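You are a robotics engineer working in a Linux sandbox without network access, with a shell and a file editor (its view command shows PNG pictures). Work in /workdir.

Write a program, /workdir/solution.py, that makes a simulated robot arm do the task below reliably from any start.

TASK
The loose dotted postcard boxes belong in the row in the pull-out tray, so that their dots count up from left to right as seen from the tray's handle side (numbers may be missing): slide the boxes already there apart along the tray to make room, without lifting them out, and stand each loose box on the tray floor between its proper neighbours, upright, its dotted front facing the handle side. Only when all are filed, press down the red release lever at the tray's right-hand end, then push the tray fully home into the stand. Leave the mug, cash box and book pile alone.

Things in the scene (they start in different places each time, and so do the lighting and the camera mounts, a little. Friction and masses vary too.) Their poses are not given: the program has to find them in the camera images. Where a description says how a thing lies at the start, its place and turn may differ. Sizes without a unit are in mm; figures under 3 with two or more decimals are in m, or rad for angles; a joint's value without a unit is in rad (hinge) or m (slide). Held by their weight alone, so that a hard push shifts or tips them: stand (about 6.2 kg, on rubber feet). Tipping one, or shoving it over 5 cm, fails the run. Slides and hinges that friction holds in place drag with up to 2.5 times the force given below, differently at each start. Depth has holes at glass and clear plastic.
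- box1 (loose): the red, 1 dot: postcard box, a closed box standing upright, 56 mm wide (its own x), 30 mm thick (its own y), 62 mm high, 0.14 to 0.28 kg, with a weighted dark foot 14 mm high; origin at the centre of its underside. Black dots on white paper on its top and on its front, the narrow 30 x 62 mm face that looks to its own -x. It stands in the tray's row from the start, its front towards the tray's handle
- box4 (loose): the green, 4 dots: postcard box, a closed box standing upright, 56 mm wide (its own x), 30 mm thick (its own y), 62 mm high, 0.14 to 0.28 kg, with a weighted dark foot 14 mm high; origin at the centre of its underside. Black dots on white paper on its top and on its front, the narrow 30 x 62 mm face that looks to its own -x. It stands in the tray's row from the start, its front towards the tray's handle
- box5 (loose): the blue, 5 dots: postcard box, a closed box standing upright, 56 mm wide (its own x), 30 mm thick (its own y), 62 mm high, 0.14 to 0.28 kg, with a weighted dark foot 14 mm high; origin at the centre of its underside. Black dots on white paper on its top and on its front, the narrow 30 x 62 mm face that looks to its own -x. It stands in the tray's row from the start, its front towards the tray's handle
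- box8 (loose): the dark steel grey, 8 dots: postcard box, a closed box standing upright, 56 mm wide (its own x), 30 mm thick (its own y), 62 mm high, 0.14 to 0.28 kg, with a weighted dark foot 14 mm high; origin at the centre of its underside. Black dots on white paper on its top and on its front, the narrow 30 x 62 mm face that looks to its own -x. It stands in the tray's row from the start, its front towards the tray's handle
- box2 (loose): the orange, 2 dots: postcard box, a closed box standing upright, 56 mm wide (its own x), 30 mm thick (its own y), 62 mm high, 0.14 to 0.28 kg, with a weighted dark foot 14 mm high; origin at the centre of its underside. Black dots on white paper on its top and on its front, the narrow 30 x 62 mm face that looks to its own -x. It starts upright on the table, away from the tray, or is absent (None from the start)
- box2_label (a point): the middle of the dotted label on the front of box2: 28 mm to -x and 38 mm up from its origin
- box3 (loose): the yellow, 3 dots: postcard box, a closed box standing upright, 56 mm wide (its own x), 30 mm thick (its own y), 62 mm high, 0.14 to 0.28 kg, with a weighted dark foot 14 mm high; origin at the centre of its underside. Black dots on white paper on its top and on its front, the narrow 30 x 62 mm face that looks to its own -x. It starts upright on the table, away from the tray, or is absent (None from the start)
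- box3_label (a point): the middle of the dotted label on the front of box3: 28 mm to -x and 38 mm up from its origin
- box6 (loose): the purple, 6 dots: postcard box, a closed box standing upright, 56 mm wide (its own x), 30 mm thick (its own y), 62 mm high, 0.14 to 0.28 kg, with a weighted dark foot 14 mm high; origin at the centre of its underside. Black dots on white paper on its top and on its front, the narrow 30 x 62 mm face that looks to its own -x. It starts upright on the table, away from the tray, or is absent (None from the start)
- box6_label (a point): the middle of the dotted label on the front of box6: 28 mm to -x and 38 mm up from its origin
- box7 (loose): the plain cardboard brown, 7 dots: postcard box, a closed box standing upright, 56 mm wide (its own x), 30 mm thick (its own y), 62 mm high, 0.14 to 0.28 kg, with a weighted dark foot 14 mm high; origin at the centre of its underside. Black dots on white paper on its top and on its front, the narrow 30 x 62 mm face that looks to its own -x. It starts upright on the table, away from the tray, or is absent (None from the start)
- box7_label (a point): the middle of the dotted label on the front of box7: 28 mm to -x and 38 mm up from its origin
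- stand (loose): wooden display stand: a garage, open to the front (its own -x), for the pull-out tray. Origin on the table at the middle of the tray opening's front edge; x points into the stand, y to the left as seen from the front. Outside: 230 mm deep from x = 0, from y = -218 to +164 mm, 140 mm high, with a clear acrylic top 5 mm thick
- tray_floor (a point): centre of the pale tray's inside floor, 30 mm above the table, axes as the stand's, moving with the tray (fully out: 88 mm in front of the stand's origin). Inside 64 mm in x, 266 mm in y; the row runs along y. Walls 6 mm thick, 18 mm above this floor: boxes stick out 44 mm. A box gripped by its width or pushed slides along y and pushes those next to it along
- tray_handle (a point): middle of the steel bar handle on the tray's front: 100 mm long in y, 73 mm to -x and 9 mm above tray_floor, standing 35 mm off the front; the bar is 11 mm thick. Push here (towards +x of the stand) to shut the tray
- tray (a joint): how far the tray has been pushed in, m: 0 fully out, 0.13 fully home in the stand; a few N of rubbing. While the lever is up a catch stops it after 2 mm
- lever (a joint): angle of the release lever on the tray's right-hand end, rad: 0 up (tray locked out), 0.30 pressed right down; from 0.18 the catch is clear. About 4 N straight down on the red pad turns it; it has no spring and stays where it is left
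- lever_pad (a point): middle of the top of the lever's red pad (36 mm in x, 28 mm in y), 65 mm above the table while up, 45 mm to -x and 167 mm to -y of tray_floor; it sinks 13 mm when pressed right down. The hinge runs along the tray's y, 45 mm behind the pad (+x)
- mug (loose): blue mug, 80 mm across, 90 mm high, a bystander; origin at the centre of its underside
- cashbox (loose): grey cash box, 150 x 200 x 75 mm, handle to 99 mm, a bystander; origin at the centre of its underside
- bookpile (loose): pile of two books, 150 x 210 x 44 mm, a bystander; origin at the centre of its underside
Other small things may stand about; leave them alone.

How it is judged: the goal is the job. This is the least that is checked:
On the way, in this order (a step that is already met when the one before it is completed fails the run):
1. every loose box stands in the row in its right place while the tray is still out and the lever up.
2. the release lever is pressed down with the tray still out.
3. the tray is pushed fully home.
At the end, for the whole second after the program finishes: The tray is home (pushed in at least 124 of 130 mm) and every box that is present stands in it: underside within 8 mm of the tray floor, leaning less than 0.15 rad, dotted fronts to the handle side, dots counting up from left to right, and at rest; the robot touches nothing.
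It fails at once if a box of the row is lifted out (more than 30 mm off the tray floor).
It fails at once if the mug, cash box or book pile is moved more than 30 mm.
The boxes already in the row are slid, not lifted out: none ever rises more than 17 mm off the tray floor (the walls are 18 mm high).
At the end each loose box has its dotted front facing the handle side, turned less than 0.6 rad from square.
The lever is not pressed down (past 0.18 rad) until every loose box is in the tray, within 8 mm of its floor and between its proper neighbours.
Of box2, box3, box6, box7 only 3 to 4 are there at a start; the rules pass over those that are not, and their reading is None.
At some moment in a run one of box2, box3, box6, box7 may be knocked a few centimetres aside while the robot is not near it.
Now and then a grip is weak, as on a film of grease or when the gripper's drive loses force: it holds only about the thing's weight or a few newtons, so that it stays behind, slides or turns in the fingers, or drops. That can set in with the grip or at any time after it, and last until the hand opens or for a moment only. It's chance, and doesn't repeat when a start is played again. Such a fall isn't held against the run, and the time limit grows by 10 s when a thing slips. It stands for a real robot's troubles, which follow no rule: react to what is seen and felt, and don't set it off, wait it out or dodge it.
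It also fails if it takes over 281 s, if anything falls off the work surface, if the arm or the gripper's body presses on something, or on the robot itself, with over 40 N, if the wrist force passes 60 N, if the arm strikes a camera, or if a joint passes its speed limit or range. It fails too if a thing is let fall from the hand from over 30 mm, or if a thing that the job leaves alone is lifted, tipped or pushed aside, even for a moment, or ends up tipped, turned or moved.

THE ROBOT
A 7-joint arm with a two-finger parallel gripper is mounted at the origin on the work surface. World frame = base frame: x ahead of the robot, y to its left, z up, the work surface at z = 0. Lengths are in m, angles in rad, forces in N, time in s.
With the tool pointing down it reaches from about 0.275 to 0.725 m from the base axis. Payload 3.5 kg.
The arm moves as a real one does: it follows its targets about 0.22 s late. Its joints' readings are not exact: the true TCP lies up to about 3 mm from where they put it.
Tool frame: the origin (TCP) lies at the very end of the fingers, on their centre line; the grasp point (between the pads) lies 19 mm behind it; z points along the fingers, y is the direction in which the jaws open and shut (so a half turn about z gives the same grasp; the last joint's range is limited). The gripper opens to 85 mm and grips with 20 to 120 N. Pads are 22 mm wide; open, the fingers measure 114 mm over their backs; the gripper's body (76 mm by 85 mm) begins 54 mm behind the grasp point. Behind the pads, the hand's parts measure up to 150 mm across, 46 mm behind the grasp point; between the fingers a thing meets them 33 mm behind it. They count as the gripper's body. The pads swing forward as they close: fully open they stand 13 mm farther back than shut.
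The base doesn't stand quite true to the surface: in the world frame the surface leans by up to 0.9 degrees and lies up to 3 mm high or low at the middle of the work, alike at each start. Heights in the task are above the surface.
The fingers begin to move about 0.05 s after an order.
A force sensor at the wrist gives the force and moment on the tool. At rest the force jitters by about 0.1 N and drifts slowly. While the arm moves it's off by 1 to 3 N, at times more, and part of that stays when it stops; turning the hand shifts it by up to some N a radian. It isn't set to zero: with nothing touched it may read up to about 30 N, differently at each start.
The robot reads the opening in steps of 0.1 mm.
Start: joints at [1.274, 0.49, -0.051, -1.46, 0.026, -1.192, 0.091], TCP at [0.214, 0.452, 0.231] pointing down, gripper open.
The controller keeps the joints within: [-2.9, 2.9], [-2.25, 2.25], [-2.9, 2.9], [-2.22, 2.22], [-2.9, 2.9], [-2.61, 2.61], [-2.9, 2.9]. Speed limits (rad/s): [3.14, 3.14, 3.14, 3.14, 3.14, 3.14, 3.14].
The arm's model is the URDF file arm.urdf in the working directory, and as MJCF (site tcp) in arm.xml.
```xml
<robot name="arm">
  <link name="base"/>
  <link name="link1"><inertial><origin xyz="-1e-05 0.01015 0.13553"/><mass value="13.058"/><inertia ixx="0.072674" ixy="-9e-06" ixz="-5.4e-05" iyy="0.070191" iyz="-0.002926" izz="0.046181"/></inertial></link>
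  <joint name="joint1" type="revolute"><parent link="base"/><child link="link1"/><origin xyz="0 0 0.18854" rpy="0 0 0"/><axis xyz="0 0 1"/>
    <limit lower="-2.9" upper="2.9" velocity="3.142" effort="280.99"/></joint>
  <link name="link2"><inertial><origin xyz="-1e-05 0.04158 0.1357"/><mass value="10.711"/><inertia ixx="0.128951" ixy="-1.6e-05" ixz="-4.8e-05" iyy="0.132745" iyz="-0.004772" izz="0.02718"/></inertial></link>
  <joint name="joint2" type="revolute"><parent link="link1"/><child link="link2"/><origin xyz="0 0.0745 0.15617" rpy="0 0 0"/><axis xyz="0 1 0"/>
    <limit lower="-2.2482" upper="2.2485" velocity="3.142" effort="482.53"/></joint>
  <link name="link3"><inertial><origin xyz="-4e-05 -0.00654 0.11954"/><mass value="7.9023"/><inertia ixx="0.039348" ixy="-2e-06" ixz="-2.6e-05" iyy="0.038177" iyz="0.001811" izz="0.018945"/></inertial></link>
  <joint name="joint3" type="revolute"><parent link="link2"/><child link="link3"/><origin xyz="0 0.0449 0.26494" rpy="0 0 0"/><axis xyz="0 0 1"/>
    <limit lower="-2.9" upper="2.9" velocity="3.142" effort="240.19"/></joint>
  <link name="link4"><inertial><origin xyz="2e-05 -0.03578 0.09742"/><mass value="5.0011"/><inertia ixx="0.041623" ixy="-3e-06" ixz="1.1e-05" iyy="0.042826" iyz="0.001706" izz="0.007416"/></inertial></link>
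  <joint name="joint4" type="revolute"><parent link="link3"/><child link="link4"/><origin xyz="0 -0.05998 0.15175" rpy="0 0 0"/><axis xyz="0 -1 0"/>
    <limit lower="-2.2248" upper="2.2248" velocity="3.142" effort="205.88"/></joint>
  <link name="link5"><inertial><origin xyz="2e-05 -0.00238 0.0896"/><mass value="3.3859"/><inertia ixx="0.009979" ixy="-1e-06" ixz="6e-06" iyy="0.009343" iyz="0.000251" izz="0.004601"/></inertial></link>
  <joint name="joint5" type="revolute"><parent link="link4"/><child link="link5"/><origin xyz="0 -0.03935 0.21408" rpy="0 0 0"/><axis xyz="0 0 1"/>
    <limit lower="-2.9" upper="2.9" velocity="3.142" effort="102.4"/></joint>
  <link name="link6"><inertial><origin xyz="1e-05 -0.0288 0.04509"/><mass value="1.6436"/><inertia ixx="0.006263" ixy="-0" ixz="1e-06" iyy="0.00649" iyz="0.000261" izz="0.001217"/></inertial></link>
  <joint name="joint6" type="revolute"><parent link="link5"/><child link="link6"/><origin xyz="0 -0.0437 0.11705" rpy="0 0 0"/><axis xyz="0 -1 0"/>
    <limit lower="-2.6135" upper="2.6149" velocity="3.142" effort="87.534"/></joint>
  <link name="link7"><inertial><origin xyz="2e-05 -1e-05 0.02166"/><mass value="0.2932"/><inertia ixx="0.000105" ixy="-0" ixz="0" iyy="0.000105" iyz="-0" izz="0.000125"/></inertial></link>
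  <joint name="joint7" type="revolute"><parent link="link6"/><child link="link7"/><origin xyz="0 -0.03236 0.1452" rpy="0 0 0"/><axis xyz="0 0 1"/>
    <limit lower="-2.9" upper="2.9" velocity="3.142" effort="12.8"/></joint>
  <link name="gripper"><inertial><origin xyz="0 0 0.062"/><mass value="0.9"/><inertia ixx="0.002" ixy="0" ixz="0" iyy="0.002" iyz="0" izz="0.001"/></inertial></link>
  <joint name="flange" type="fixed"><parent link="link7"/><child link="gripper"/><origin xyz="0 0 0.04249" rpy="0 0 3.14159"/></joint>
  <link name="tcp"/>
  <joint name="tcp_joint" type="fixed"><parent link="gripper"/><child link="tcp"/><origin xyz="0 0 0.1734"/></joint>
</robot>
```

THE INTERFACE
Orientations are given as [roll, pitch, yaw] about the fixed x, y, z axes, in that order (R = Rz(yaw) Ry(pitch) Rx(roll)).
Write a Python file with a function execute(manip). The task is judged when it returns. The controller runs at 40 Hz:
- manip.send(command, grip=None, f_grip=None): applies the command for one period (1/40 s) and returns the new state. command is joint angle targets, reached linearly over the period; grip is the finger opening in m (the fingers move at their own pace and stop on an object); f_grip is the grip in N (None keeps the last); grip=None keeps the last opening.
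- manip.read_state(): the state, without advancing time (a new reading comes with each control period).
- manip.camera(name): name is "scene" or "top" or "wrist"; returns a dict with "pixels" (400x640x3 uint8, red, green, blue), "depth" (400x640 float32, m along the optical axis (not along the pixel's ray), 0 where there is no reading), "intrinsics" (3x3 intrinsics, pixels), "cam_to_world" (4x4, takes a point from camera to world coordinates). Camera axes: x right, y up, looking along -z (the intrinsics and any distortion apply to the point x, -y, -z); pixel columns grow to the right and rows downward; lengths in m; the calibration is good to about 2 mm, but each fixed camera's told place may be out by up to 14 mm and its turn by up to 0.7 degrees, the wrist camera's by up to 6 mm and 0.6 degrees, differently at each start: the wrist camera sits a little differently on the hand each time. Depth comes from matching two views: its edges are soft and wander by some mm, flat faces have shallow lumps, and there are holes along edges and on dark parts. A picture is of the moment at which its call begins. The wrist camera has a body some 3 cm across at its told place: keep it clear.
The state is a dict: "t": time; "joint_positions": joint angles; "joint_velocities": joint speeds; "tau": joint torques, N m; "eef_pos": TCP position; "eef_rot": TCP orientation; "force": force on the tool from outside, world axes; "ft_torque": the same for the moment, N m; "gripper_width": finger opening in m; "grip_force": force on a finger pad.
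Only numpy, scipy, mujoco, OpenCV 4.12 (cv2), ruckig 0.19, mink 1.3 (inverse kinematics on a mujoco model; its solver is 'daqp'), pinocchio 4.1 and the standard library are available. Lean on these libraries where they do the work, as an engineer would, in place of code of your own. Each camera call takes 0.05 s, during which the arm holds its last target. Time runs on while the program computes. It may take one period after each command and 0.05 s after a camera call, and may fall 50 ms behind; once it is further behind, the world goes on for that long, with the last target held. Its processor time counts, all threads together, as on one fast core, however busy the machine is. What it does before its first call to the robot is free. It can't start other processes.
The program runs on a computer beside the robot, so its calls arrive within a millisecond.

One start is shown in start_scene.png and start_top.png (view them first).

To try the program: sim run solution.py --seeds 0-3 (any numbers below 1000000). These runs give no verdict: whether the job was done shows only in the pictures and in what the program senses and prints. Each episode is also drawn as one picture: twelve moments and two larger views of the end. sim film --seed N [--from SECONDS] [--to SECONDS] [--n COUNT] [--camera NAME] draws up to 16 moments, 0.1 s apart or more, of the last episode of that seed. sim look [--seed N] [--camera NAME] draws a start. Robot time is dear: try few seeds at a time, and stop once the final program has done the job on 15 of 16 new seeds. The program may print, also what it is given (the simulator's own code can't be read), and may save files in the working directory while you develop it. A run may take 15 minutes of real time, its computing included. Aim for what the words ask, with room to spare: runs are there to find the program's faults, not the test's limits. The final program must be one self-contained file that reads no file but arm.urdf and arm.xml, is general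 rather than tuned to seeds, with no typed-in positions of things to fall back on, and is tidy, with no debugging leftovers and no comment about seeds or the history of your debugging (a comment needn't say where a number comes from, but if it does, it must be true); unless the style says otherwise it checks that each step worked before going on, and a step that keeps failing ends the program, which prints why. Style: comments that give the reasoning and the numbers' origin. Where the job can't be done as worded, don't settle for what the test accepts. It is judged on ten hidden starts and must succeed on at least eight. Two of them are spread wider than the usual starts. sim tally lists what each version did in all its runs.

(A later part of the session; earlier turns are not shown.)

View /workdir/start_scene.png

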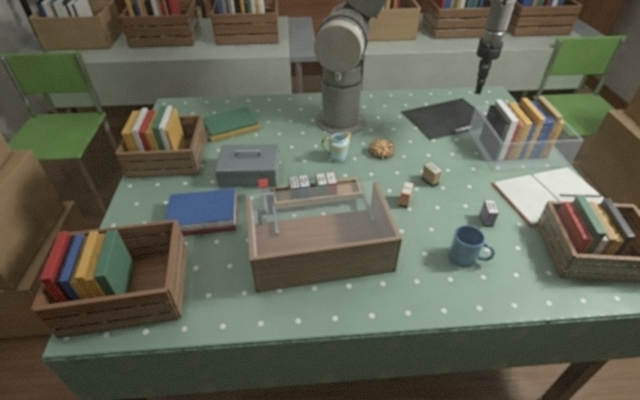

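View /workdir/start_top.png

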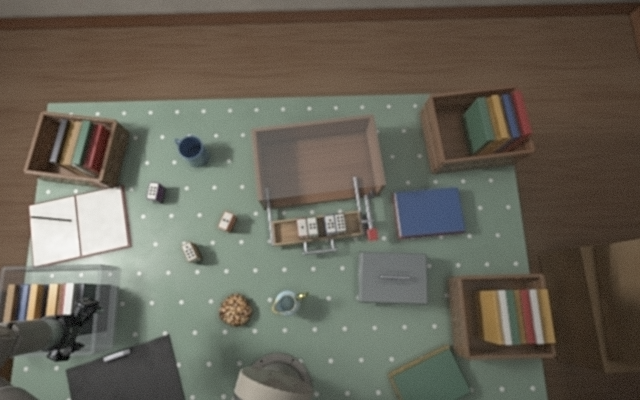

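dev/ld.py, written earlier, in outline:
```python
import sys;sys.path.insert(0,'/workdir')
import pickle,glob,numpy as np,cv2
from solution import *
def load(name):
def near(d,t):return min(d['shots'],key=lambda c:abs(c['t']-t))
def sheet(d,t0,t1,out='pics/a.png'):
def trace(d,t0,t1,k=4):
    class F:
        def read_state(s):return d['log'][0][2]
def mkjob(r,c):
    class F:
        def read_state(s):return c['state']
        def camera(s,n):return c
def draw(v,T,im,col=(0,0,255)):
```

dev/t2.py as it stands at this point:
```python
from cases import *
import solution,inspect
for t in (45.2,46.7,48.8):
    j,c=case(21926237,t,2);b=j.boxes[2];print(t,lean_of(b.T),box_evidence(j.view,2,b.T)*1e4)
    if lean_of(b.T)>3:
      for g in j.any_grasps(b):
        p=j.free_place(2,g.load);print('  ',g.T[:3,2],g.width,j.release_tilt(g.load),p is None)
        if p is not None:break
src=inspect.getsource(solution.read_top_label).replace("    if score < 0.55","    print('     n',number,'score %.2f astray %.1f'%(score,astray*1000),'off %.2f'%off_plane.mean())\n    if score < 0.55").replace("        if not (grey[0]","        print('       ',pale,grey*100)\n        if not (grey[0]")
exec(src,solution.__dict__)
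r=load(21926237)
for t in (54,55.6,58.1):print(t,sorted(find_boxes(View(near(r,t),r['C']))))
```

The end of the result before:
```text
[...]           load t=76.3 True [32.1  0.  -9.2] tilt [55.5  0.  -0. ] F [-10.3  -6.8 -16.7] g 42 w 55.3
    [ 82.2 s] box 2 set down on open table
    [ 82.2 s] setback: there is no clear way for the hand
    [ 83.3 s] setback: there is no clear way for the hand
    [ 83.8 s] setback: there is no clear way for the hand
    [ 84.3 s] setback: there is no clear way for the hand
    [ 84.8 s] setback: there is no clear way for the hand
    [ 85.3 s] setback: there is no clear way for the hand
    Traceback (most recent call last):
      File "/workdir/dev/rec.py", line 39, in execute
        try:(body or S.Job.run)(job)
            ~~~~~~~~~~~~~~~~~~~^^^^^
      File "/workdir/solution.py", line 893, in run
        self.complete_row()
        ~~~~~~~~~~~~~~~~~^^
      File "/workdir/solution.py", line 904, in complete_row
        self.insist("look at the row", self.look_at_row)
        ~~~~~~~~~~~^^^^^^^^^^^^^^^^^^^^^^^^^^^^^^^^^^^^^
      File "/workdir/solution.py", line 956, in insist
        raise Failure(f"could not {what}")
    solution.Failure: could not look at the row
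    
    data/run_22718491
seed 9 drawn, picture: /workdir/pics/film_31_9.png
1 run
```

```bash
cd /workdir; cat > dev/t2.py <<'E'
from ld import *
r=load(22818609);trace(r,37.9,39.3,2);trace(r,62.6,63.9,3)
for name in (22818609,22854245,22855425):
    r=load(name);T0=fit_tray(View(r['shots'][3],r['C']),r['tray']);print((inv(T0)@r['tray'])[:3,3]*1000,find_travel(View(r['shots'][-1],r['C']),T0)*1000)
r=load(22854245);sheet(r,33,112)
E
python3 dev/t2.py
```

View /workdir/pics/a.png

```text
37.93 cmd [ -3.9  87.9 105.4] at [ -3.8  89.3 106.3] F [0. 0. 0.] w 55.6 g 44 dq 3.5 v 0.030
37.98 cmd [ -3.9  87.9 105.4] at [ -3.9  89.  106. ] F [-0.1  0.1  0.4] w 55.6 g 44 dq 2.3 v 0.021
38.08 cmd [ -3.9  87.9 105.4] at [ -3.9  88.6 105.6] F [0.2 0.1 0.3] w 55.6 g 44 dq 1.3 v 0.009
38.13 cmd [ -3.9  87.9 105.4] at [ -3.9  88.5 105.5] F [ 0.  -0.1  0.3] w 55.6 g 44 dq 1.1 v 0.005
38.18 cmd [ -3.9  87.9 105.4] at [ -3.9  88.4 105.5] F [0.  0.1 0.5] w 55.6 g 44 dq 0.9 v 0.005
38.23 cmd [ -3.9  87.9 105.4] at [ -3.8  88.3 105.5] F [0.2 0.1 0.5] w 55.6 g 44 dq 0.7 v 0.004
38.33 cmd [ -3.9  87.9 105.4] at [ -3.8  88.1 105.5] F [ 0.1 -0.1  0.3] w 55.6 g 44 dq 0.4 v 0.002
38.43 cmd [ -3.9  87.9 105.4] at [ -3.8  88.  105.4] F [ 0.  -0.1  0.5] w 55.6 g 44 dq 0.3 v 0.002
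38.48 cmd [ -3.9  87.9 105.4] at [ -3.8  88.  105.4] F [-0.   0.2  0.4] w 55.6 g 44 dq 0.3 v 0.001
38.53 cmd [ -3.9  87.9 105.4] at [ -3.8  87.9 105.4] F [-0.1  0.   0.4] w 55.6 g 44 dq 0.4 v 0.001
38.58 cmd [ -3.9  87.9 105.4] at [ -3.8  87.9 105.4] F [ 0.  -0.   0.3] w 55.6 g 44 dq 0.6 v 0.002
38.63 cmd [ -3.9  87.9 105.4] at [ -3.8  87.9 105.4] F [0.3 0.3 0.5] w 55.6 g 44 dq 0.9 v 0.003
38.68 cmd [ -3.9  87.9 105.4] at [ -3.8  87.8 105.4] F [ 0.  -0.   0.2] w 55.6 g 44 dq 1.0 v 0.002
38.73 cmd [ -3.9  87.9 105.4] at [ -3.8  87.7 105.4] F [0.3 0.3 0.3] w 55.6 g 44 dq 1.0 v 0.004
38.78 cmd [ -3.9  87.9 105.2] at [ -3.8  87.6 105.4] F [0.3 0.3 0.1] w 55.6 g 44 dq 1.0 v 0.003
38.83 cmd [ -3.9  87.9 104. ] at [ -3.7  87.6 105.4] F [-0.  -0.   0.2] w 55.6 g 44 dq 2.5 v 0.003
38.88 cmd [ -3.9  87.9 101.5] at [ -3.7  87.6 105.4] F [ 0.1  0.  -0.1] w 55.6 g 44 dq 8.2 v 0.002
38.93 cmd [-3.9 87.9 98.6] at [ -3.8  87.5 105.2] F [ 0.1 -0.   0.4] w 55.6 g 44 dq 14.9 v 0.012
38.98 cmd [-3.9 87.9 95.6] at [ -3.7  87.5 104.7] F [-0.5  0.   0.6] w 55.6 g 44 dq 20.6 v 0.052
39.03 cmd [-3.9 87.9 92.6] at [ -2.6  87.5 103.5] F [0.1 0.2 1. ] w 55.6 g 44 dq 23.0 v 0.108
39.08 cmd [-3.9 87.9 89.6] at [ -2.3  87.5 101.5] F [0.5 0.2 1.3] w 55.6 g 44 dq 24.2 v 0.109
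39.13 cmd [-3.9 87.9 86.6] at [-2.7 87.4 98.7] F [-0.   0.2  0.5] w 55.6 g 44 dq 25.4 v 0.111
39.18 cmd [-3.9 87.9 83.6] at [-3.4 87.5 95.5] F [-0.7  0.3  0.4] w 55.6 g 44 dq 26.3 v 0.120
39.23 cmd [-3.9 87.9 80.6] at [-3.8 87.6 92.4] F [-0.6  0.3  0.4] w 55.6 g 44 dq 26.6 v 0.127
39.28 cmd [-3.9 87.9 77.6] at [-3.6 87.  90.2] F [-6.3 -0.9 30.4] w 55.6 g 47 dq 28.3 v 0.060
62.67 cmd [ 5.9 72.  88.2] at [  7.3  72.2 100.2] F [0. 0. 0.] w 55.6 g 43 dq 24.6 v 0.108
62.74 cmd [ 5.9 72.  83.7] at [ 6.4 72.2 95.5] F [-0.4 -0.6 -0. ] w 55.6 g 43 dq 26.0 v 0.119
62.82 cmd [ 5.9 72.  79.2] at [ 6.  72.2 90.9] F [-0.3 -0.2 -0.4] w 55.6 g 43 dq 26.4 v 0.129
62.89 cmd [ 5.9 72.  74.7] at [ 6.  72.2 86.6] F [-0.1 -0.9 -0.2] w 55.6 g 43 dq 26.4 v 0.128
62.97 cmd [ 5.9 72.  70.2] at [ 6.  72.2 82.2] F [-0.1 -0.8 -0.7] w 55.6 g 43 dq 26.4 v 0.129
63.04 cmd [ 5.9 72.  65.7] at [ 6.  72.2 77.8] F [-0.2 -0.5 -0.6] w 55.6 g 43 dq 26.2 v 0.129
63.12 cmd [ 5.9 72.  61.2] at [ 6.  72.2 73.3] F [ 0.1 -0.7 -0. ] w 55.6 g 43 dq 26.0 v 0.127
63.19 cmd [ 5.9 72.  56.9] at [ 6.  72.2 68.8] F [-0.2 -0.2 -0.5] w 55.6 g 43 dq 25.5 v 0.128
63.27 cmd [ 5.9 72.  54.7] at [ 6.  72.2 64.4] F [-0.3 -0.3 -0.4] w 55.6 g 43 dq 20.6 v 0.123
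63.34 cmd [ 5.9 72.  54.5] at [ 5.8 72.2 60.2] F [-0.1 -0.8 -0.7] w 55.6 g 43 dq 12.6 v 0.095
63.42 cmd [ 5.9 72.  53.4] at [ 5.5 72.3 57.2] F [-0.6 -0.7 -1.3] w 55.6 g 43 dq 9.3 v 0.057
63.49 cmd [ 5.9 72.  51.6] at [ 5.8 72.2 55.7] F [-0.3 -0.7 -0.3] w 55.6 g 43 dq 9.5 v 0.047
63.57 cmd [ 5.9 72.  49.7] at [ 6.2 72.2 54.6] F [ 0.1 -0.4  0.1] w 55.6 g 43 dq 9.8 v 0.048
63.64 cmd [ 5.9 72.  47.8] at [ 6.3 72.2 53. ] F [-0.4 -0.6 -0.1] w 55.6 g 43 dq 10.1 v 0.047
63.72 cmd [ 5.9 72.  45.9] at [ 6.1 72.3 51.1] F [-0.3 -0.6 -0.4] w 55.6 g 43 dq 10.2 v 0.050
63.79 cmd [ 5.9 72.  44.1] at [ 6.  72.3 49.1] F [-0.  -0.5 -0.5] w 55.6 g 43 dq 10.3 v 0.051
63.87 cmd [ 5.9 72.  42.2] at [ 6.  72.3 47.2] F [-0.2 -0.8 -0.4] w 55.6 g 43 dq 10.3 v 0.051
[ 3.7 -1.9  0. ] 129.83567758855736
[ 1.7 -1.  -0. ] 129.6629978149712
[ 1.2 -0.5  0. ] 129.59343291904125
```

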